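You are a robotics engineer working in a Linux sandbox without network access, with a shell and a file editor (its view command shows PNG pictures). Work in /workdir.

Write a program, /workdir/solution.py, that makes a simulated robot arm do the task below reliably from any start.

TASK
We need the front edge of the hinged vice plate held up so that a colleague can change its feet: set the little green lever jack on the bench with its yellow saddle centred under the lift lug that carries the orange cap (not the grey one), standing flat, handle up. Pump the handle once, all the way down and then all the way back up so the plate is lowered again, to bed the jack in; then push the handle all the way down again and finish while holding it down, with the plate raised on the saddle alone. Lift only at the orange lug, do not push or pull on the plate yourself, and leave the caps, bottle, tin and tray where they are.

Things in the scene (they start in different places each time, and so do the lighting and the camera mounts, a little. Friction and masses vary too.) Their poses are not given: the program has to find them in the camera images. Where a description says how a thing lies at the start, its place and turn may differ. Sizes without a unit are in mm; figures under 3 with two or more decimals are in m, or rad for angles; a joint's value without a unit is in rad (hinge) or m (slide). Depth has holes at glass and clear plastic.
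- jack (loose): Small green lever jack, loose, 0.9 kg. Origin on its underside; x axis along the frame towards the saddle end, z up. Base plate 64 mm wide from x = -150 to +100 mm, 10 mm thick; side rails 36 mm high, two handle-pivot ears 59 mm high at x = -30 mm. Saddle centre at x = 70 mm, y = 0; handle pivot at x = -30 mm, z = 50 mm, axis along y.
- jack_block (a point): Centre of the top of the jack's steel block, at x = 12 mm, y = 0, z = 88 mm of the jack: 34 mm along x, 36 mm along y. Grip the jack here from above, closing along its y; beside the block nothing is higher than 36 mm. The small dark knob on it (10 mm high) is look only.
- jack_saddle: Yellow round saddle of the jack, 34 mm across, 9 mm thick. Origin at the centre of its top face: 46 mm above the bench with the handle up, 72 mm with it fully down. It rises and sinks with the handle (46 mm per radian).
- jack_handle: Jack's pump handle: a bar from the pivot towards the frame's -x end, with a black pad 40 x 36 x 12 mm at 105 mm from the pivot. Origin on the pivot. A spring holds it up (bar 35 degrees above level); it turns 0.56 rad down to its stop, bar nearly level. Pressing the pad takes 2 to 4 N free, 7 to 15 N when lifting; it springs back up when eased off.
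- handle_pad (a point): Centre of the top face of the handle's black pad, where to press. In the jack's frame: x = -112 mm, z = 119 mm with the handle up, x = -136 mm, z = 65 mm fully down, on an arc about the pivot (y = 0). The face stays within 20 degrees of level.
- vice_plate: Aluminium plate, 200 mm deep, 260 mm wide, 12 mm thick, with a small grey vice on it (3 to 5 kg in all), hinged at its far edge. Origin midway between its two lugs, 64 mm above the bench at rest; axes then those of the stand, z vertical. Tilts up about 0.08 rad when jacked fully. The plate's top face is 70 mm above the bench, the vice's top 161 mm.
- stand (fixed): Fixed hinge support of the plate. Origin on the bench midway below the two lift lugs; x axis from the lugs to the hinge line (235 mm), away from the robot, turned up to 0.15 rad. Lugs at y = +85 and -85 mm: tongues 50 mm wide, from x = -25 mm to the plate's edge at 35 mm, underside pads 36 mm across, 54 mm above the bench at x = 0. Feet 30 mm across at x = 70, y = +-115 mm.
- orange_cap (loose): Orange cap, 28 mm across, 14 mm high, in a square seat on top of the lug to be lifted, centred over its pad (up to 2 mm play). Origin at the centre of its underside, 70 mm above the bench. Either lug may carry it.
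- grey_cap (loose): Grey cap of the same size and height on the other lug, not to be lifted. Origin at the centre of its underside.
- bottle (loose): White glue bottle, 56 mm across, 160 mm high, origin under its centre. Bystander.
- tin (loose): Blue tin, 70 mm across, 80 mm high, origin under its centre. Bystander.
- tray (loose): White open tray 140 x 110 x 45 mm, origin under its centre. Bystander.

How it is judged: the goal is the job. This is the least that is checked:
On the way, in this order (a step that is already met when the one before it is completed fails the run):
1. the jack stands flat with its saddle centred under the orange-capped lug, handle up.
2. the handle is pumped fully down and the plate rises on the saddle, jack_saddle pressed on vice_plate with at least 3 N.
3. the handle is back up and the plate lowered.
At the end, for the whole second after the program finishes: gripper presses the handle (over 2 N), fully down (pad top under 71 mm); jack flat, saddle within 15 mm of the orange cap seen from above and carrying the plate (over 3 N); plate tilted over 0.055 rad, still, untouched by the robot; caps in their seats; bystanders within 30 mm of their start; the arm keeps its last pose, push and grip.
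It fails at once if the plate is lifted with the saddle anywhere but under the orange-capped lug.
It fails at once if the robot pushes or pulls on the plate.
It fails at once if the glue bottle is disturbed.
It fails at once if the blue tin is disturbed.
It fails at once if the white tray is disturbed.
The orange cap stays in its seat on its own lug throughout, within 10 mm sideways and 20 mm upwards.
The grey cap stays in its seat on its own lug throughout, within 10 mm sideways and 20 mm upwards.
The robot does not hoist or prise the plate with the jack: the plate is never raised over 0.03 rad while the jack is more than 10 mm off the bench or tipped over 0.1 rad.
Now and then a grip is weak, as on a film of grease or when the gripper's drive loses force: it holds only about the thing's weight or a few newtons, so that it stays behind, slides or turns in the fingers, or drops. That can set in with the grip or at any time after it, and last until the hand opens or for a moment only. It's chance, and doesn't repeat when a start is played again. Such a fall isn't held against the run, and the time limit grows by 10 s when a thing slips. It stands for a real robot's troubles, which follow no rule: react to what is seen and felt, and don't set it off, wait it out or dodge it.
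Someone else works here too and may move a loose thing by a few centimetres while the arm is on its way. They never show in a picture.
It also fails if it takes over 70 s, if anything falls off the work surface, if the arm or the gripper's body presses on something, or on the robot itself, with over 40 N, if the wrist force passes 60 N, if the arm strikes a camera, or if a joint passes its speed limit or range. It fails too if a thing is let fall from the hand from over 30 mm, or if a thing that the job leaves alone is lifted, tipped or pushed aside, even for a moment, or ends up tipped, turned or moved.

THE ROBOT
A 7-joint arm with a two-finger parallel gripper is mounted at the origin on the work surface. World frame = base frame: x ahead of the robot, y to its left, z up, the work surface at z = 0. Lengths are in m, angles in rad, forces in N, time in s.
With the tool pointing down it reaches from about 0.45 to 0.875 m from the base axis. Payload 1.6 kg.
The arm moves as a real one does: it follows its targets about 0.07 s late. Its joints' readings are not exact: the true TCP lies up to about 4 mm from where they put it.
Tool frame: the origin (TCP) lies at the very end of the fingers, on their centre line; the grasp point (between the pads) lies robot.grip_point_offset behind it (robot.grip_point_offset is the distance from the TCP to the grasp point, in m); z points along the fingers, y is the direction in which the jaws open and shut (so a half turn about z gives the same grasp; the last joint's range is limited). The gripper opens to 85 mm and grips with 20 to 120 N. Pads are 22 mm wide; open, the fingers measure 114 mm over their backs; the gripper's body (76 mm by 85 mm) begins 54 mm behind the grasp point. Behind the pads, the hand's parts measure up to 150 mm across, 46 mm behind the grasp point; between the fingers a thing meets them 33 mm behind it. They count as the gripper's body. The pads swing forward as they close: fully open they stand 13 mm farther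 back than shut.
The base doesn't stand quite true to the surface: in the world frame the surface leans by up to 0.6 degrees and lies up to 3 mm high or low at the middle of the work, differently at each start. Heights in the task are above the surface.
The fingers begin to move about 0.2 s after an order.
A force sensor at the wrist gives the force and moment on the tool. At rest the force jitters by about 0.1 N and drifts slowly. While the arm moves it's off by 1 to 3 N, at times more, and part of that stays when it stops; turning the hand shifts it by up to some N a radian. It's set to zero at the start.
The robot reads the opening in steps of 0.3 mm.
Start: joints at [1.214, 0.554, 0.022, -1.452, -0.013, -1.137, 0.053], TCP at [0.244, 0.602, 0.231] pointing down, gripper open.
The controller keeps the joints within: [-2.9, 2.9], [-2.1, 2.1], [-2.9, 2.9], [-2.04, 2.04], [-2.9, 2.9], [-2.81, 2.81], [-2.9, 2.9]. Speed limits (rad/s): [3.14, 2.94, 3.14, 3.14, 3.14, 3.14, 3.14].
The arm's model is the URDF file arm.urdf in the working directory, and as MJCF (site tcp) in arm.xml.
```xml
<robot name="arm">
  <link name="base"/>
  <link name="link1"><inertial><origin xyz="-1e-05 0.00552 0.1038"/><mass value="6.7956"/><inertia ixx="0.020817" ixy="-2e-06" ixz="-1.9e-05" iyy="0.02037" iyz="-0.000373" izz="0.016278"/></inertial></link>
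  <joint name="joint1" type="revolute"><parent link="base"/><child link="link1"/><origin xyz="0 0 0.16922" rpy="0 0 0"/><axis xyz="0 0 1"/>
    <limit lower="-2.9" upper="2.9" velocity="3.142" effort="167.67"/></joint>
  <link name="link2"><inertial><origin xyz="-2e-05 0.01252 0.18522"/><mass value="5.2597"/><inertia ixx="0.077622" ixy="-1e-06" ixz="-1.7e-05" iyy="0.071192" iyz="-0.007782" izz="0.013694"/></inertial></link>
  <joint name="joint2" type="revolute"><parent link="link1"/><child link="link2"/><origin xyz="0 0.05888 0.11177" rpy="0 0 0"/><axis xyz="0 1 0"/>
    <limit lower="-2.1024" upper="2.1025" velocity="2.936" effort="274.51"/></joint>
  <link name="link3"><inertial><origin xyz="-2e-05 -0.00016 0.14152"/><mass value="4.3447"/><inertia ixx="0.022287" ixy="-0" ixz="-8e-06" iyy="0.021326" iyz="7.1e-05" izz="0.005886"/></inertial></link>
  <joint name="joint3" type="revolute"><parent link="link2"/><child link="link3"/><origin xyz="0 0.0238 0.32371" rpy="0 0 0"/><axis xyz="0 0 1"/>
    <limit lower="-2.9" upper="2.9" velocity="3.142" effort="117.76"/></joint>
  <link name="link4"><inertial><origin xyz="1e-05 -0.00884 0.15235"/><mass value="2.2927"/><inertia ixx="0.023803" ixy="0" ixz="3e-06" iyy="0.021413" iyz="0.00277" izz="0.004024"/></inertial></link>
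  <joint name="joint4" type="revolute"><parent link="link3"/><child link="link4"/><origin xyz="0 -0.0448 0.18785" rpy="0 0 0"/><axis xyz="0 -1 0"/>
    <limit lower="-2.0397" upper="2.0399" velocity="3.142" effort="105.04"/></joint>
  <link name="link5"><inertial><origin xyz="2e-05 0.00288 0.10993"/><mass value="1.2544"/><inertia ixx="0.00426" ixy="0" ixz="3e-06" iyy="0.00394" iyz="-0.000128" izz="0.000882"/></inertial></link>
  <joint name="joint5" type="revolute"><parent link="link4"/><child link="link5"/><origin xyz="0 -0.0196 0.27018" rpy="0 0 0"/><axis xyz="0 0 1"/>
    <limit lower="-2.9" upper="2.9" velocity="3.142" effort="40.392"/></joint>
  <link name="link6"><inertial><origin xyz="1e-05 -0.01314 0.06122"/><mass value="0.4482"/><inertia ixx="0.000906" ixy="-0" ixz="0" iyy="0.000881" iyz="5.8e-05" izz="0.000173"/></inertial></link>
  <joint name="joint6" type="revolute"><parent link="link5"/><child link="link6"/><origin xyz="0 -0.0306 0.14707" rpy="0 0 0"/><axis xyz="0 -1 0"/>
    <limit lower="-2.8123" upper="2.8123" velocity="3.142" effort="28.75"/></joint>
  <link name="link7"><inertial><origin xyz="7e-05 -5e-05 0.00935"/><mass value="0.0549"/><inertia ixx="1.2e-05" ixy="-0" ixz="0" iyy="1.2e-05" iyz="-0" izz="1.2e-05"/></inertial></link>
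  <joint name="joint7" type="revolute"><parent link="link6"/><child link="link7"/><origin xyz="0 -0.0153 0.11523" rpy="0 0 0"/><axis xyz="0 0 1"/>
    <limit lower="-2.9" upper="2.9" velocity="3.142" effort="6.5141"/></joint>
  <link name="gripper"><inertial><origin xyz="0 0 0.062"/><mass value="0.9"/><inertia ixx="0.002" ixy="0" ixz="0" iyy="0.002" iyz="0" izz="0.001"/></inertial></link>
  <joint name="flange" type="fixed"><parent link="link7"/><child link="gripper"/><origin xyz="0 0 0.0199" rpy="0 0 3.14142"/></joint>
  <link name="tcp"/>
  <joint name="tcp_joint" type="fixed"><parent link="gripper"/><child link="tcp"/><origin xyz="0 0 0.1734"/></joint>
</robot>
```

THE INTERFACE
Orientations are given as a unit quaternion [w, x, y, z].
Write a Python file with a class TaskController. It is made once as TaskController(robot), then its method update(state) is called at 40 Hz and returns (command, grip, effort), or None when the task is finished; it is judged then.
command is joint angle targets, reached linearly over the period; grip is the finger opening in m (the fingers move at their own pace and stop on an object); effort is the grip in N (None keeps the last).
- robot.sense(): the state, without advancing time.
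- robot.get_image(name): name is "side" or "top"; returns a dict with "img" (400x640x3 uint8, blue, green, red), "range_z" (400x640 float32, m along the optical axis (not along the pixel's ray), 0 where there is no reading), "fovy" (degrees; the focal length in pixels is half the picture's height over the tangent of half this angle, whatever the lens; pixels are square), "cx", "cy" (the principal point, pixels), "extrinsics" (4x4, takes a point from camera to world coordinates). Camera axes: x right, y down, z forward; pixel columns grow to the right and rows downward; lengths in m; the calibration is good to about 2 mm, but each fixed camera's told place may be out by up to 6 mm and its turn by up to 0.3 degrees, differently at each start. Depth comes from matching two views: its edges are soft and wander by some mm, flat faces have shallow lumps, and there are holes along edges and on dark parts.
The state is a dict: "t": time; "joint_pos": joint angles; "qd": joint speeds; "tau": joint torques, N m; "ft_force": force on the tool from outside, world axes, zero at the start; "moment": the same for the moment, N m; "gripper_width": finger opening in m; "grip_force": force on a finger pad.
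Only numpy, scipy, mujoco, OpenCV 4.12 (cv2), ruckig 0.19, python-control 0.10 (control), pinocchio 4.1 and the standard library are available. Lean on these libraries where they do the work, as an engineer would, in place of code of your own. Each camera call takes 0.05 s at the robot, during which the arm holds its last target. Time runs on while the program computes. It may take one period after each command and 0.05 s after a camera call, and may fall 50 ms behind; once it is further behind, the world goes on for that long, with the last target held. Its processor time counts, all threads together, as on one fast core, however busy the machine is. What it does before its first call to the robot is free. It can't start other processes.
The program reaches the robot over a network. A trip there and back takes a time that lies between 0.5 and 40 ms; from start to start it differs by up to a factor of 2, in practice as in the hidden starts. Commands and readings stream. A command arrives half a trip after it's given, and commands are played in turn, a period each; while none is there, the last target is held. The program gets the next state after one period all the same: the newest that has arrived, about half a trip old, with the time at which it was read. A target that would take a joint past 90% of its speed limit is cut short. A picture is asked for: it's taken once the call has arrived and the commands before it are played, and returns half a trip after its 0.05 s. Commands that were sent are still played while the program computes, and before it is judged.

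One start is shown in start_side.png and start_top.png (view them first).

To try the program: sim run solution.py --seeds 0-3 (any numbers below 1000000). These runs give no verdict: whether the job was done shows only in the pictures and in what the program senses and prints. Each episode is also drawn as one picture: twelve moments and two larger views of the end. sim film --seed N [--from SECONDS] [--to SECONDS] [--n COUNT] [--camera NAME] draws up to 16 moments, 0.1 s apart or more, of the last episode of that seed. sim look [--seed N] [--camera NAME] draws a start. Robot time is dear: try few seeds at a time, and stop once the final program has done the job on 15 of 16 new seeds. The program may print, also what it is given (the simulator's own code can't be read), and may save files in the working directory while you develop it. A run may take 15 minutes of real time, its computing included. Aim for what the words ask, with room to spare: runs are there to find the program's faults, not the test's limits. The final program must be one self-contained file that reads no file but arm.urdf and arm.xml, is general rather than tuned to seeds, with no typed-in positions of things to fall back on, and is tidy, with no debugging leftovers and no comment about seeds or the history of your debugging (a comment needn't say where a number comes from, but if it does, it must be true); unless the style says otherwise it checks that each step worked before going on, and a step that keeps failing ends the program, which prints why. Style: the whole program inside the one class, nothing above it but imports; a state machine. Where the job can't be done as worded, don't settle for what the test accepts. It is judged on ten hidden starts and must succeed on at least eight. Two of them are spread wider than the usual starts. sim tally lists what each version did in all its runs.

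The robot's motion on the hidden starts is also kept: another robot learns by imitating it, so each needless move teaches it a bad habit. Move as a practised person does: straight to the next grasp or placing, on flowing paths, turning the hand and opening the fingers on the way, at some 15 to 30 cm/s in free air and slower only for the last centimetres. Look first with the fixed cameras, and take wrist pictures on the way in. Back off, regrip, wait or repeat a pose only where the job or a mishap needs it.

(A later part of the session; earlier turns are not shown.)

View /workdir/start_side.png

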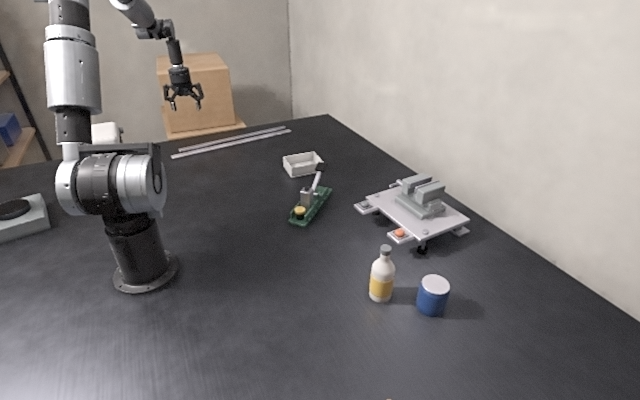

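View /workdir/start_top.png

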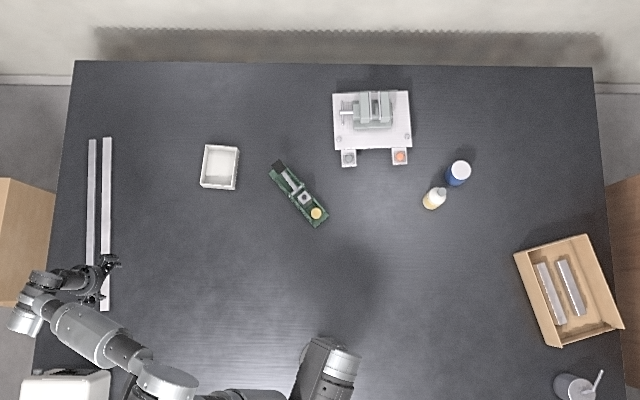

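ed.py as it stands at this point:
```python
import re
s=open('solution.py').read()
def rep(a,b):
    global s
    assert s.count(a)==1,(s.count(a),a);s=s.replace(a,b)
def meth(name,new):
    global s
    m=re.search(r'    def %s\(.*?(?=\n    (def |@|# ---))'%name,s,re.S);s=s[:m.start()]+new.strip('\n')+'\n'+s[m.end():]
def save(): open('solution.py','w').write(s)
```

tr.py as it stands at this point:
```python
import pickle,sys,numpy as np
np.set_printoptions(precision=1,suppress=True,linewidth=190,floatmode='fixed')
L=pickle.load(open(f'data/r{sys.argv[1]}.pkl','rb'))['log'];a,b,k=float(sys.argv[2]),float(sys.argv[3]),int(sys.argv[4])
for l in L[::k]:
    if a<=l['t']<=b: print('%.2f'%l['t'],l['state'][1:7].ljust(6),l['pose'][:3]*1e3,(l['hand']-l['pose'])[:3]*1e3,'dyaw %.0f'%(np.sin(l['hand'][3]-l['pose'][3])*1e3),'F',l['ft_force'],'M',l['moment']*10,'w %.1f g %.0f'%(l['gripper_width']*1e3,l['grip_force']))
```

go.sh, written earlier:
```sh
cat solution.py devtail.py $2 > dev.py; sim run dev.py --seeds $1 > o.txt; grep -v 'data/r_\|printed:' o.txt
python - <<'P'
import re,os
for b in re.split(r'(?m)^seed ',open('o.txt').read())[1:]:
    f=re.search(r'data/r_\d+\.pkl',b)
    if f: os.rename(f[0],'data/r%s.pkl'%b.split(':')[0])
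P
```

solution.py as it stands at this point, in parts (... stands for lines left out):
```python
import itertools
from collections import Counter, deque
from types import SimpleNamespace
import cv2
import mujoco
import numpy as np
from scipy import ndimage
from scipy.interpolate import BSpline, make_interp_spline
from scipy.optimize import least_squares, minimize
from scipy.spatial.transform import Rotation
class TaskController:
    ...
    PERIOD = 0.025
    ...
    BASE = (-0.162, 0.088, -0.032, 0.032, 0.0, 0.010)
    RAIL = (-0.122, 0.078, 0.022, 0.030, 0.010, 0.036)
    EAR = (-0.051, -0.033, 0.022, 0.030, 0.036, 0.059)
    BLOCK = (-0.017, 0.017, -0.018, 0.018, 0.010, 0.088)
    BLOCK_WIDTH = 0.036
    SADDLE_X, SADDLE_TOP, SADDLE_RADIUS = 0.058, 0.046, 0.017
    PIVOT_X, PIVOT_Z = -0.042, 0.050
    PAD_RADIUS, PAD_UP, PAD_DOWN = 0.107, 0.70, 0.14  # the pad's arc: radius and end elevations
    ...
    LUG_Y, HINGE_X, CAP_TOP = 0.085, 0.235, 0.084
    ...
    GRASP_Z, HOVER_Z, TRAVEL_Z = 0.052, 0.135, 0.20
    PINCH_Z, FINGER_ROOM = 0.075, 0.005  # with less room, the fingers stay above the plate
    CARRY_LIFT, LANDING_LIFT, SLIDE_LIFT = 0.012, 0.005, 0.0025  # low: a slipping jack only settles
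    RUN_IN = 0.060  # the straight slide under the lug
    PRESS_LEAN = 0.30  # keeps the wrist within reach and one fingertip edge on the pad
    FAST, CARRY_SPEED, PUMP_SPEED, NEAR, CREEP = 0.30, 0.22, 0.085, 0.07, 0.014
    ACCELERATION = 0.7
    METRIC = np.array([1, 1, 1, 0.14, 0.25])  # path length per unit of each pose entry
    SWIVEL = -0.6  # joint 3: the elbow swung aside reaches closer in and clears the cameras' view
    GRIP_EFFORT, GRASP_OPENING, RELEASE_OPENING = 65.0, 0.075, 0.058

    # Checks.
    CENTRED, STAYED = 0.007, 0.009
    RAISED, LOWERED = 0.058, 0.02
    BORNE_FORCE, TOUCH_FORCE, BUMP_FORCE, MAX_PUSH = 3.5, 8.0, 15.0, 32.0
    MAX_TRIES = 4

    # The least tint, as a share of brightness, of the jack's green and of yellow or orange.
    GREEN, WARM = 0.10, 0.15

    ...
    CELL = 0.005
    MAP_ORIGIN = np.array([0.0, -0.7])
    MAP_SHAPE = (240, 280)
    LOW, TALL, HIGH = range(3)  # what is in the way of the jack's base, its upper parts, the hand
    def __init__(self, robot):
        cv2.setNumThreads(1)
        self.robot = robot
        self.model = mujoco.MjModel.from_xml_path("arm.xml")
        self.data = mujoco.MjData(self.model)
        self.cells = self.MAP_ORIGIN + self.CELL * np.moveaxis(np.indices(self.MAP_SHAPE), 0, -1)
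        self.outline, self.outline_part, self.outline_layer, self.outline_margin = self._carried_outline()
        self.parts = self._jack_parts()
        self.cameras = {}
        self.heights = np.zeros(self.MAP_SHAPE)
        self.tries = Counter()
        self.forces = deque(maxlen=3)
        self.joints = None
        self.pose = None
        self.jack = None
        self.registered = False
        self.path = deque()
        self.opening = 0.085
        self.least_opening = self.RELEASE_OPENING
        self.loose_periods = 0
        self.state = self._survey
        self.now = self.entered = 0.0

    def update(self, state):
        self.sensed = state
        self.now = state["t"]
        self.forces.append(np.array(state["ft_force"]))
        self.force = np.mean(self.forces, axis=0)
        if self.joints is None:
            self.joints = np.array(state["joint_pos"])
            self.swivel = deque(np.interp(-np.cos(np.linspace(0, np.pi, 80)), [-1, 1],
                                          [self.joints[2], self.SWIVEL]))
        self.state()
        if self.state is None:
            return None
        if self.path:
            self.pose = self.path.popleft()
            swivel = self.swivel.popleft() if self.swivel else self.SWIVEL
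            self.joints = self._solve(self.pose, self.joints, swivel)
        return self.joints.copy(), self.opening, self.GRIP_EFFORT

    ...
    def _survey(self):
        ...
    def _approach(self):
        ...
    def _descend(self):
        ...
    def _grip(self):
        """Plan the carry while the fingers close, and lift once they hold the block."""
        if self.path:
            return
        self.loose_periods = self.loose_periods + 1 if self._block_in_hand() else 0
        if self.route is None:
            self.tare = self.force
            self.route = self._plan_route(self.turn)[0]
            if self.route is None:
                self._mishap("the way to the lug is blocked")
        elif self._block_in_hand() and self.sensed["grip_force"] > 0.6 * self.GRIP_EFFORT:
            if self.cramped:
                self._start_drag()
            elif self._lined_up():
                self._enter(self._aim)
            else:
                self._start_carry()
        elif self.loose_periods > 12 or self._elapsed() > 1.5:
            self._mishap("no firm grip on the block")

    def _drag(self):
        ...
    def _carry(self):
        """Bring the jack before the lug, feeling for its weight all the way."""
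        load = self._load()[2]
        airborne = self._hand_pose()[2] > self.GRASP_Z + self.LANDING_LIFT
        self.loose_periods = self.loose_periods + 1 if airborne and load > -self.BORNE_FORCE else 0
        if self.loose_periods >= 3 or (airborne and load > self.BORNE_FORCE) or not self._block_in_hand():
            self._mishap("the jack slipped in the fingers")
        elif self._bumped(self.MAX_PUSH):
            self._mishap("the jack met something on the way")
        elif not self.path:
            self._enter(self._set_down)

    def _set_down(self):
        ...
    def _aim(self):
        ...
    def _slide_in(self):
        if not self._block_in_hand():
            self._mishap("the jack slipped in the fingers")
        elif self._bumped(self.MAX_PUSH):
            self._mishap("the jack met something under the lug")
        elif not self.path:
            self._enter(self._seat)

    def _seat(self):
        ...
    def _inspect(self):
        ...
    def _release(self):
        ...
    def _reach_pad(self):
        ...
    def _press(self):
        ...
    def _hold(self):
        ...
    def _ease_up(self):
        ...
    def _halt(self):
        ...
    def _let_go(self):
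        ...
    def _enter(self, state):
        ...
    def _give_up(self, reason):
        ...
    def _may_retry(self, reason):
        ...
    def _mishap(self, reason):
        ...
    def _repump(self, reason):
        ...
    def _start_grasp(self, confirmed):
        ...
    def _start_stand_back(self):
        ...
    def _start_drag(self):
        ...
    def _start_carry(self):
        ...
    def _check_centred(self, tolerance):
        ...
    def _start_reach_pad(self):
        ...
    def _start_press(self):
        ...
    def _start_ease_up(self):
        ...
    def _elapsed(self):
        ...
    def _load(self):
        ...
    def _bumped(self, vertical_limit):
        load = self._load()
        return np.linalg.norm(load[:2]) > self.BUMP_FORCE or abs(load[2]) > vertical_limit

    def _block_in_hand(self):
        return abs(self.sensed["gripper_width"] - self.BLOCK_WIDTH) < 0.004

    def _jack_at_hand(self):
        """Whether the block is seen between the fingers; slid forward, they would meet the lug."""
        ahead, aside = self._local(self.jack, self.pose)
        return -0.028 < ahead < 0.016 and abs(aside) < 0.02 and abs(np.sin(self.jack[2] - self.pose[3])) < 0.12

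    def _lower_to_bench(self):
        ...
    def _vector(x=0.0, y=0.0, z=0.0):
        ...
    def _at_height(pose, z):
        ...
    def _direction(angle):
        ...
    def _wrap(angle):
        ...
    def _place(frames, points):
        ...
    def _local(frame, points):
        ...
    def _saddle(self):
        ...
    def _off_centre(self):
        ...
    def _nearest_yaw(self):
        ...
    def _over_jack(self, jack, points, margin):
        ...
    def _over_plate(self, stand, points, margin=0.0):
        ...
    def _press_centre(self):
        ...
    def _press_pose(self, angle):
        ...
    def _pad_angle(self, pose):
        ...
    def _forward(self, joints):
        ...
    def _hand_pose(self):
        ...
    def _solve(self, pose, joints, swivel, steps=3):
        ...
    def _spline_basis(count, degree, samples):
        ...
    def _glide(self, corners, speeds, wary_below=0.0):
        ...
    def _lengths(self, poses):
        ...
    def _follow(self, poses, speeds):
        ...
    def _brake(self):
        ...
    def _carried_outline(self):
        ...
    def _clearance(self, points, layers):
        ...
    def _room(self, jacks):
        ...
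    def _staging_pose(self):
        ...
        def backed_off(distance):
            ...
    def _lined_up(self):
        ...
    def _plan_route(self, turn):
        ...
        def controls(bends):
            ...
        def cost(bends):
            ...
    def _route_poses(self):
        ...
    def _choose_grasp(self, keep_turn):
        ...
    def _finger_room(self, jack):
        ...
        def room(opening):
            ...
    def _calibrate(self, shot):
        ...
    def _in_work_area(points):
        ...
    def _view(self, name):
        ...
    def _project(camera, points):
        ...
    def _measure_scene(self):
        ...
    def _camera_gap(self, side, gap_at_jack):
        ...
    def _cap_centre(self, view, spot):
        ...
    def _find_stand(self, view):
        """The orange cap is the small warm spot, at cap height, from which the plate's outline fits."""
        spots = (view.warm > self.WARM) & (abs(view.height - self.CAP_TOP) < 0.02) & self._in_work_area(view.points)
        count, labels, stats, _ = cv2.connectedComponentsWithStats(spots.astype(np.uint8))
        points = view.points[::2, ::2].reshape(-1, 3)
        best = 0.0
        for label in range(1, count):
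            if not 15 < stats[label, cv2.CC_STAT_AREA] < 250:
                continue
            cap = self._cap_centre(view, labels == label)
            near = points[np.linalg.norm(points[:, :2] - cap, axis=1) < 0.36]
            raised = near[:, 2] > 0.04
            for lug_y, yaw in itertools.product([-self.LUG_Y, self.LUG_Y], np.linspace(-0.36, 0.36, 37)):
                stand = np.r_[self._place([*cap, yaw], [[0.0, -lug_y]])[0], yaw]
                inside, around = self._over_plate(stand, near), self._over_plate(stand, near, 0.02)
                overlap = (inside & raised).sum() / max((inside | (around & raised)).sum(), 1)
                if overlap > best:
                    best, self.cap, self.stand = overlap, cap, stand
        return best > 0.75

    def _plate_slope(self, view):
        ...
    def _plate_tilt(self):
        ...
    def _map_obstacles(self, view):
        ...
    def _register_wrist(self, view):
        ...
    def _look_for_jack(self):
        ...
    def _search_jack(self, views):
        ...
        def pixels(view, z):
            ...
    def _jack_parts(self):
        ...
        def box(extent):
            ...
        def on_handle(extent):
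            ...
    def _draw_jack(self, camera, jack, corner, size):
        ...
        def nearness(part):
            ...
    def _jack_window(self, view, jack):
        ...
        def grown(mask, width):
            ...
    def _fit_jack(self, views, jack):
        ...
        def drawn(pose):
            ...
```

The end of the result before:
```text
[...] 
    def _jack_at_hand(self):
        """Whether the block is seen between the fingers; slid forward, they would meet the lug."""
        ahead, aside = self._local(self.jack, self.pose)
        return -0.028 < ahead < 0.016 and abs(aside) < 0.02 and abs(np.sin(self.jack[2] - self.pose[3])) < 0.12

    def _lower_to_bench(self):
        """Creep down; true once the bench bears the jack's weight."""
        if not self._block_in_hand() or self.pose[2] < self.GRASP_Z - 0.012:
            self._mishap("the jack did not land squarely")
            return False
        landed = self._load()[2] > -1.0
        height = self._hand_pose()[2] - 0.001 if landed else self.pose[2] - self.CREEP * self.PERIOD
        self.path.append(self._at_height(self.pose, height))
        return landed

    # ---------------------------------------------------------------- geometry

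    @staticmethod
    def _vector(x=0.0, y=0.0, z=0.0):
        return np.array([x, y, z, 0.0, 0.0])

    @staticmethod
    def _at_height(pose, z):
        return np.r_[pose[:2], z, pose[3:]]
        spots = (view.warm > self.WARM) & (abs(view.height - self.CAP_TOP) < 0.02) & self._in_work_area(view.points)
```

```bash
cd /workdir; cat > e12.py <<'E'
from ed import *
rep("elif self._block_in_hand() and self.sensed[\"grip_force\"] > 0.6 * self.GRIP_EFFORT:","elif self._gripping():")
rep("(airborne and load > self.BORNE_FORCE) or not self._block_in_hand()","(airborne and load > self.BORNE_FORCE) or not self._gripping()")
rep("        if not self._block_in_hand():\n","        if not self._gripping():\n")
rep('''    def _jack_at_hand(self''','''    def _gripping(self):
        return self._block_in_hand() and self.sensed["grip_force"] > 0.45 * self.GRIP_EFFORT

    def _jack_at_hand(self''')
rep("-0.028 < ahead < 0.016","-0.022 < ahead < 0.012")
rep("RAISED, LOWERED = 0.058, 0.02","RAISED, LOWERED = 0.058, 0.025")
rep("        spots = (view.warm > self.WARM) & (abs(view.height - self.CAP_TOP) < 0.02) & self._in_work_area(view.points)\n","        spots = (view.warm > self.WARM) & (abs(view.height - self.CAP_TOP) < 0.02)\n        spots &= self._in_work_area(view.points)\n")
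import ed
a=ed.s.index("        self.cameras = {}\n");b=ed.s.index("    def update(")
ed.s=ed.s[:a]+'''
        # What the cameras have found.
        self.cameras, self.views, self.plate_rest = {}, {}, {}
        self.bench_turn = self.bench_origin = self.stand = self.cap = self.jack = None
        self.heights, self.distances = np.zeros(self.MAP_SHAPE), None
        self.registered = False

        # What is felt.
        self.sensed = self.force = self.tare = None
        self.forces = deque(maxlen=3)
        self.loose_periods = 0
        self.lifting_force, self.stop_angle = 0.0, None

        # What is planned and commanded.
        self.turn = self.route = self.seated = self.facing = None
        self.cramped = self.bedded_in = False
        self.joints = self.pose = None
        self.path, self.swivel = deque(), deque()
        self.opening, self.least_opening = 0.085, self.RELEASE_OPENING

        self.state = self._survey
        self.now = self.entered = 0.0
        self.tries = Counter()

'''+ed.s[b:]
save()
E
python e12.py; sim run solution.py --seeds 100-107
```

```text
seed 100: ran (16.53 s)
  peaks (forces smoothed over 0.04 s; joint_speed as a share of its limit): {'wrist_N': 23.82, 'joint_speed': 0.49}
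  printed:
    Done: saddle 1 mm from the orange cap, plate tilted 0.084 rad, handle held down with 24 N.
seed 101: ran (16.47 s, 0.06 s of it while the program computed)
  peaks (forces smoothed over 0.04 s; joint_speed as a share of its limit): {'wrist_N': 27.51, 'joint_speed': 0.24}
  printed:
    Done: saddle 1 mm from the orange cap, plate tilted 0.082 rad, handle held down with 27 N.
seed 102: ran (16.97 s)
  peaks (forces smoothed over 0.04 s; joint_speed as a share of its limit): {'wrist_N': 25.4, 'joint_speed': 0.45}; upsets: ['jack was moved 26 mm at 2.2 s']
  printed:
    6.1 s: the jack slipped in the fingers; trying again.
    Done: saddle 3 mm from the orange cap, plate tilted 0.081 rad, handle held down with 24 N.
seed 103: ran (17.8 s)
  peaks (forces smoothed over 0.04 s; joint_speed as a share of its limit): {'wrist_N': 23.9, 'joint_speed': 0.4}; upsets: ['jack was moved 18 mm at 2.6 s']
  printed:
    Done: saddle 2 mm from the orange cap, plate tilted 0.081 rad, handle held down with 24 N.
seed 104: ran (15.37 s, 0.05 s of it while the program computed)
  peaks (forces smoothed over 0.04 s; joint_speed as a share of its limit): {'wrist_N': 25.95, 'joint_speed': 0.19}
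  printed:
    Done: saddle 3 mm from the orange cap, plate tilted 0.078 rad, handle held down with 26 N.
seed 105: ran (14.98 s)
  peaks (forces smoothed over 0.04 s; joint_speed as a share of its limit): {'wrist_N': 26.83, 'joint_speed': 0.2}; upsets: ['jack was moved 29 mm at 1.9 s']
  printed:
    Done: saddle 3 mm from the orange cap, plate tilted 0.082 rad, handle held down with 26 N.
seed 106: ran (16.64 s)
  peaks (forces smoothed over 0.04 s; joint_speed as a share of its limit): {'wrist_N': 24.08, 'joint_speed': 0.49}
  printed:
    Done: saddle 5 mm from the orange cap, plate tilted 0.083 rad, handle held down with 24 N.
seed 107: ran (16.66 s, 0.05 s of it while the program computed)
  peaks (forces smoothed over 0.04 s; joint_speed as a share of its limit): {'wrist_N': 25.85, 'joint_speed': 0.45}
  printed:
    Done: saddle 3 mm from the orange cap, plate tilted 0.087 rad, handle held down with 26 N.
seed 100 drawn, picture: /workdir/pics/film_51_100.png
seed 101 drawn, picture: /workdir/pics/film_51_101.png
seed 102 drawn, picture: /workdir/pics/film_51_102.png
seed 103 drawn, picture: /workdir/pics/film_51_103.png
seed 104 drawn, picture: /workdir/pics/film_51_104.png
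seed 105 drawn, picture: /workdir/pics/film_51_105.png
seed 106 drawn, picture: /workdir/pics/film_51_106.png
seed 107 drawn, picture: /workdir/pics/film_51_107.png
8 run
```

```bash
cd /workdir; cat > ends.py <<'E'
import cv2,sys,numpy as np
ims=[]
for f in sys.argv[1:]:
    a=cv2.imread(f)[820:1010,830:1090].astype('f4');a=cv2.resize(((a/np.median(a))**.8*90).clip(0,255).astype('u1'),None,fx=1.6,fy=1.6,interpolation=2);cv2.putText(a,f[-7:-4],(5,20),0,.6,(0,255,255));ims.append(a)
while len(ims)%3: ims.append(ims[0]*0)
cv2.imwrite('pics/ends.png',np.vstack([np.hstack(ims[i:i+3]) for i in range(0,len(ims),3)]))
E
python ends.py pics/film_51_10?.png; bash go.sh 102; python tr.py 102 4.3 6.5 3
```

View /workdir/pics/ends.png

```text
seed 102: ran (16.36 s)
  peaks (forces smoothed over 0.04 s; joint_speed as a share of its limit): {'wrist_N': 26.78, 'joint_speed': 0.45}; upsets: ['jack was moved 26 mm at 2.2 s']
    3.00 look _approach True jack-hand [-25.1   7.3   2.9] cap-saddle [251.8 -24.7]
    6.84 look _aim True jack-hand [ 0.6  1.8 -0.5] cap-saddle [59.3 -5.4]
    8.26 look _inspect True jack-hand [ 1.3  1.5 -4.3] cap-saddle [-0.7  0.5]
    9.95 look _reach_pad True jack-hand [124.7  -7.5 -16.3] cap-saddle [0.6 2.5]
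    12.24 tilt 0.075 F 27.0 lift 12.4 stop None
    13.43 tilt -0.003 F 0.9 lift 12.4 stop 0.082
    14.96 tilt 0.076 F 24.7 lift 11.9 stop 0.082
    Done: saddle 3 mm from the orange cap, plate tilted 0.076 rad, handle held down with 25 N.
seed 102 drawn, picture: /workdir/pics/film_52_102.png
1 run
4.37 grip   [411.4  47.5  52.0] [-0.2  0.5 -0.4] dyaw 2 F [ 0.7  0.0 -0.2] M [0.0 0.0 0.0] w 75.1 g 0
4.44 grip   [411.4  47.5  52.0] [ 0.0  0.3 -0.2] dyaw 2 F [ 0.6 -0.2  0.1] M [ 0.1 -0.1  0.0] w 75.1 g 0
4.52 grip   [411.4  47.5  52.0] [0.2 0.3 0.2] dyaw 1 F [ 0.6 -0.1  0.0] M [0.0 0.0 0.0] w 67.0 g 0
4.59 grip   [411.4  47.5  52.0] [0.2 0.3 0.3] dyaw 1 F [0.4 0.1 0.1] M [ 0.0 -0.0  0.1] w 56.1 g 0
4.67 grip   [411.4  47.5  52.0] [0.2 0.2 0.3] dyaw 0 F [ 0.4 -0.0  0.0] M [ 0.0 -0.1  0.0] w 44.8 g 0
4.74 grip   [411.4  47.5  52.1] [0.7 0.2 0.5] dyaw -1 F [ 2.7 -3.4  5.8] M [-5.9 -3.2 -0.0] w 35.3 g 64
4.82 carry  [411.5  47.4  53.3] [ 0.4  0.2 -0.7] dyaw -2 F [ 1.3  1.1 -0.8] M [ 1.5 -2.3 -0.3] w 35.3 g 66
4.89 carry  [413.2  46.7  56.8] [-1.3  0.9 -4.1] dyaw -14 F [ 0.6  0.2 -7.7] M [-0.4 -1.0 -0.1] w 35.3 g 65
4.97 carry  [418.0  44.5  60.8] [-7.2  2.2 -7.2] dyaw -43 F [ 0.7  1.1 -9.1] M [-1.3 -0.4 -0.1] w 35.3 g 65
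5.04 carry  [424.9  41.5  63.4] [-13.0   2.9  -7.0] dyaw -70 F [-2.0  0.7 -9.3] M [-1.6  1.2 -0.1] w 35.3 g 65
5.12 carry  [432.3  38.1  64.0] [-14.8   3.6  -4.1] dyaw -82 F [-1.5  0.9 -8.3] M [-2.0 -0.2  0.0] w 35.3 g 65
5.19 carry  [440.5  34.5  64.0] [-15.0   5.1  -1.4] dyaw -89 F [ 0.5 -0.1 -7.4] M [-1.5 -1.2 -0.1] w 35.3 g 65
5.27 carry  [449.4  30.5  64.0] [-15.8   6.3  -0.3] dyaw -97 F [ 0.8  0.9 -9.0] M [-1.1 -1.2 -0.1] w 35.3 g 65
5.34 carry  [459.2  26.1  64.0] [-17.4   6.9  -0.2] dyaw -107 F [ 0.5  0.9 -8.9] M [-1.6 -1.0 -0.1] w 35.3 g 65
5.42 carry  [470.0  21.3  64.0] [-19.2   7.6  -0.3] dyaw -117 F [ 0.6  2.3 -7.6] M [-1.5 -0.9 -0.0] w 35.3 g 65
5.49 carry  [481.2  16.3  64.0] [-20.3   8.3  -0.1] dyaw -122 F [-0.5  0.1 -9.7] M [-3.0 -0.9 -0.0] w 35.3 g 65
5.57 carry  [492.5  11.2  64.0] [-19.8  11.8   1.7] dyaw -120 F [-0.6  3.6 -8.3] M [ 2.7  0.5 -0.0] w 35.3 g 66
5.64 carry  [503.8   6.2  64.0] [-17.9  10.7   3.3] dyaw -126 F [ 0.0 -1.2 -6.4] M [-1.3 -2.5 -0.2] w 35.3 g 66
5.72 carry  [515.1   1.1  64.0] [-18.1   8.4   2.0] dyaw -127 F [ 0.6  0.8 -8.0] M [-2.7 -2.3 -0.0] w 35.3 g 66
5.79 carry  [526.4  -3.9  63.7] [-19.3   8.5   0.6] dyaw -127 F [-0.5  1.8 -9.3] M [-0.9 -1.3  0.0] w 35.3 g 66
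5.87 carry  [537.7  -9.0  62.4] [-19.6   8.8   1.3] dyaw -126 F [-0.9  1.3 -8.4] M [-0.8 -1.7 -0.0] w 35.3 g 66
5.94 carry  [548.5 -13.8  60.5] [-18.9   8.8   2.7] dyaw -122 F [ 0.4 -0.6 -7.9] M [-0.4 -2.1 -0.1] w 35.3 g 66
6.02 carry  [557.6 -17.9  59.0] [-16.7   7.5   3.0] dyaw -107 F [ 0.2  0.7 -8.2] M [-0.6 -2.5 -0.0] w 35.3 g 66
6.09 carry  [564.0 -20.8  57.9] [-12.8   5.6   2.0] dyaw -82 F [ 1.6 -0.7 -9.5] M [-0.8 -3.2  0.1] w 35.3 g 66
6.17 carry  [567.7 -22.4  57.3] [-8.4  3.4  0.7] dyaw -53 F [-0.4 -0.9 -8.0] M [-0.9 -3.6  0.2] w 35.3 g 66
6.24 carry  [569.0 -23.0  57.0] [-4.5  1.3 -0.4] dyaw -25 F [-0.0 -0.3 -8.9] M [-0.9 -3.5  0.2] w 35.3 g 66
6.32 carry  [569.2 -23.1  57.0] [-2.1  0.1 -0.9] dyaw -8 F [ 0.3 -0.3 -9.4] M [-0.8 -3.2  0.2] w 35.3 g 66
6.39 set_do [569.2 -23.1  55.9] [-1.3 -0.1  0.3] dyaw -2 F [-0.0  0.7 -9.1] M [ 0.2 -2.4 -0.0] w 35.3 g 66
6.47 set_do [569.2 -23.1  54.9] [-1.0 -0.2  1.6] dyaw -1 F [ 0.2 -0.2 -8.6] M [-0.3 -2.4 -0.0] w 35.3 g 66
```

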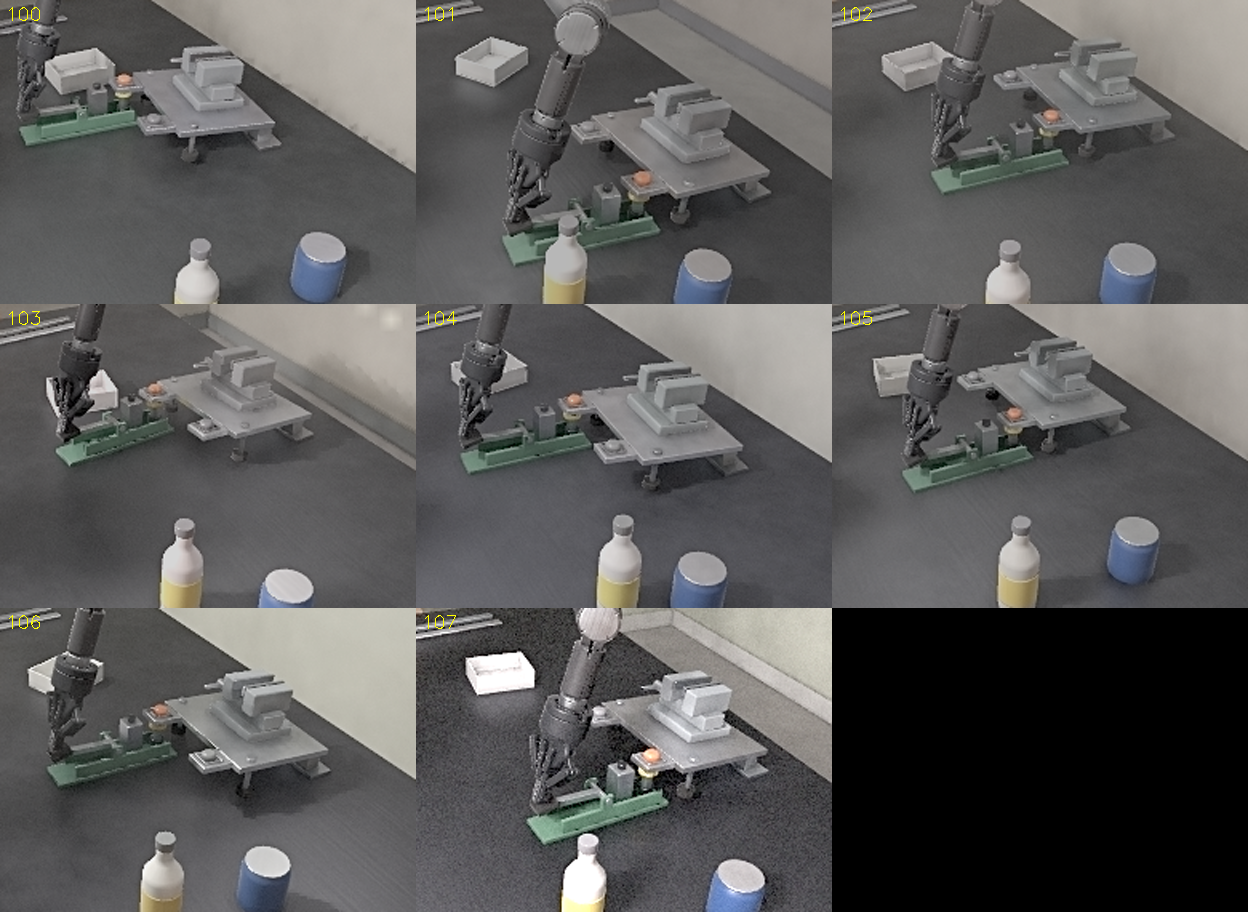

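```bash
cd /workdir; sim run solution.py --seeds 108-115 | grep -v 'printed:\|drawn'; python ends.py pics/film_*_10[89].png pics/film_*_11[0-5].png; sim tally
```

View /workdir/pics/ends.png

```text
seed 108: ran (17.13 s, 0.05 s of it while the program computed)
  peaks (forces smoothed over 0.04 s; joint_speed as a share of its limit): {'wrist_N': 25.86, 'joint_speed': 0.3}; upsets: ['jack was moved 27 mm at 1.7 s']
    6.7 s: the jack slipped in the fingers; trying again.
    Done: saddle 1 mm from the orange cap, plate tilted 0.086 rad, handle held down with 25 N.
seed 109: ran (14.43 s)
  peaks (forces smoothed over 0.04 s; joint_speed as a share of its limit): {'wrist_N': 26.58, 'joint_speed': 0.37}
    Done: saddle 3 mm from the orange cap, plate tilted 0.090 rad, handle held down with 26 N.
seed 110: ran (15.37 s, 0.05 s of it while the program computed)
  peaks (forces smoothed over 0.04 s; joint_speed as a share of its limit): {'wrist_N': 27.09, 'joint_speed': 0.34}
    Done: saddle 2 mm from the orange cap, plate tilted 0.084 rad, handle held down with 26 N.
seed 111: ran (15.3 s)
  peaks (forces smoothed over 0.04 s; joint_speed as a share of its limit): {'wrist_N': 25.57, 'joint_speed': 0.5}
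    Done: saddle 4 mm from the orange cap, plate tilted 0.073 rad, handle held down with 25 N.
seed 112: ran (16.01 s)
  peaks (forces smoothed over 0.04 s; joint_speed as a share of its limit): {'wrist_N': 24.91, 'joint_speed': 0.43}
    Done: saddle 3 mm from the orange cap, plate tilted 0.083 rad, handle held down with 25 N.
seed 113: ran (17.05 s, 0.07 s of it while the program computed)
  peaks (forces smoothed over 0.04 s; joint_speed as a share of its limit): {'wrist_N': 27.22, 'joint_speed': 0.34}
    Done: saddle 6 mm from the orange cap, plate tilted 0.089 rad, handle held down with 28 N.
seed 114: ran (17.3 s, 0.05 s of it while the program computed)
  peaks (forces smoothed over 0.04 s; joint_speed as a share of its limit): {'wrist_N': 28.28, 'joint_speed': 0.21}
    Done: saddle 1 mm from the orange cap, plate tilted 0.082 rad, handle held down with 25 N.
seed 115: ran (16.03 s, 0.05 s of it while the program computed)
  peaks (forces smoothed over 0.04 s; joint_speed as a share of its limit): {'wrist_N': 28.42, 'joint_speed': 0.2}
    Done: saddle 1 mm from the orange cap, plate tilted 0.080 rad, handle held down with 28 N.
8 run
versions 1-3: 17 runs
version 4, dev.py: 4 runs, on seeds 1-4; peak wrist force 32 N, highest fall 0 mm, largest shift of a thing to be left alone 0 mm
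version 5, dev.py: 5 runs, on seeds 1-2,4-6; peak wrist force 26 N, highest fall 0 mm, largest shift of a thing to be left alone 0 mm
version 6, dev.py: 5 runs, on seeds 1,5,7-9; peak wrist force 28 N, highest fall 0 mm, largest shift of a thing to be left alone 0 mm
version 7, dev.py: 1 runs, on seeds 10; peak wrist force 27 N, highest fall 7 mm, largest shift of a thing to be left alone 0 mm
version 8, dev.py: 1 runs, on seeds 11; peak wrist force 24 N, highest fall 0 mm, largest shift of a thing to be left alone 0 mm
version 9, dev.py: 1 runs, on seeds 13; peak wrist force 40 N, highest fall 5 mm, largest shift of a thing to be left alone 0 mm
version 10, dev.py: 6 runs, on seeds 11-16; peak wrist force 29 N, highest fall 0 mm, largest shift of a thing to be left alone 0 mm
version 11, dev.py: 1 runs, on seeds 16; peak wrist force 62 N, highest fall 0 mm, largest shift of a thing to be left alone 0 mm
version 12, dev.py: 1 runs, on seeds 15; peak wrist force 25 N, highest fall 0 mm, largest shift of a thing to be left alone 0 mm
version 13, dev.py: 1 runs, on seeds 16; peak wrist force 26 N, highest fall 0 mm, largest shift of a thing to be left alone 0 mm
version 14, solution.py as it stands: 16 runs, on seeds 100-115; peak wrist force 28 N, highest fall 0 mm, largest shift of a thing to be left alone 0 mm
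version 15, dev.py: 1 runs, on seeds 102; peak wrist force 27 N, highest fall 0 mm, largest shift of a thing to be left alone 0 mm
```

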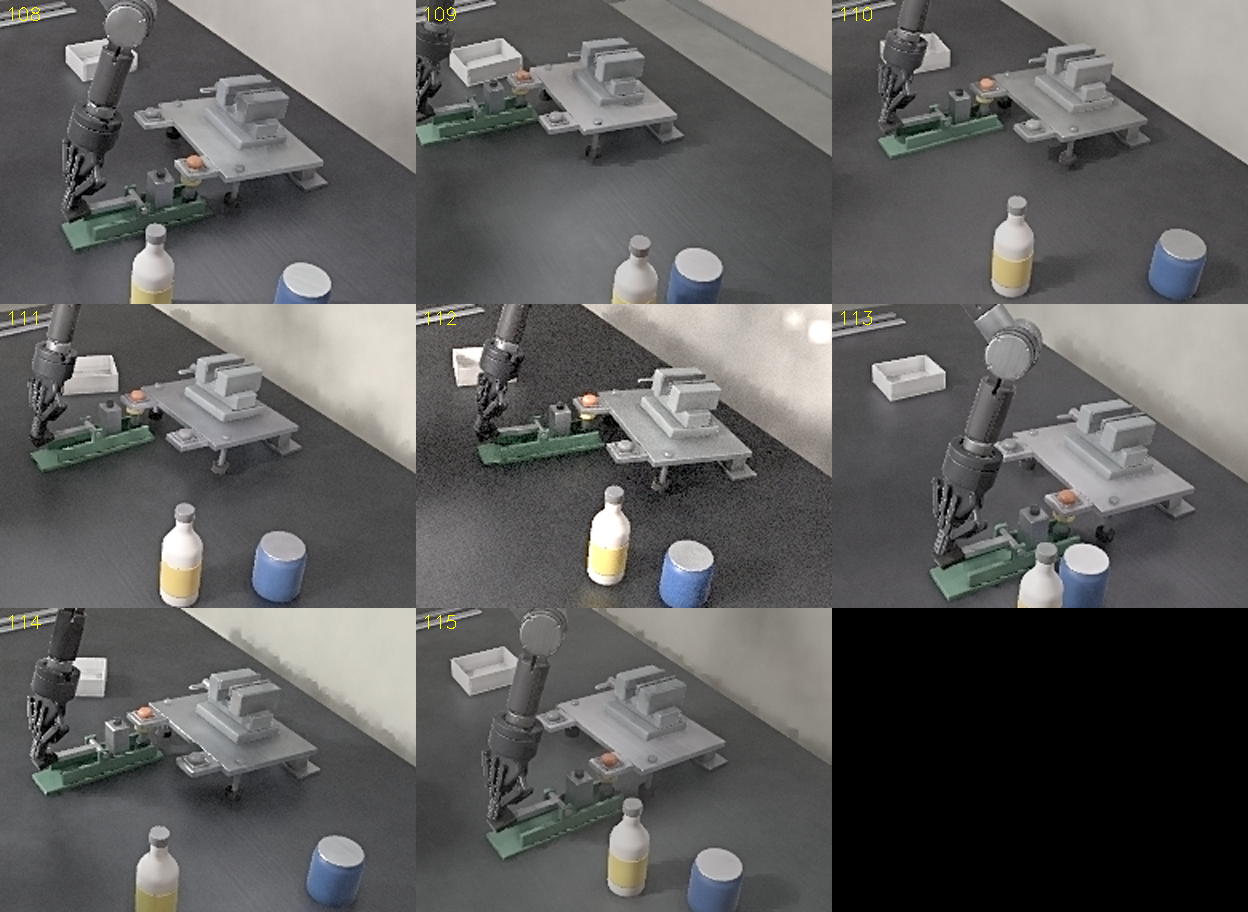

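```bash
cd /workdir; rm -rf data __pycache__ e[0-9]*.py ed.py ends.py off*.py v.py v2.py k.py grab.py dev.py devtail.py go.sh inj.py truth.py land.py tr.py shots.py stress.py prob.py o.txt; ls; grep -n -i 'seed\|debug\|open(\|pickle' solution.py; sim tally | grep stands
```

```text
arm.urdf
arm.xml
pics
solution.py
start_side.png
start_top.png
version 14, solution.py as it stands: 16 runs, on seeds 100-115; peak wrist force 28 N, highest fall 0 mm, largest shift of a thing to be left alone 0 mm
```

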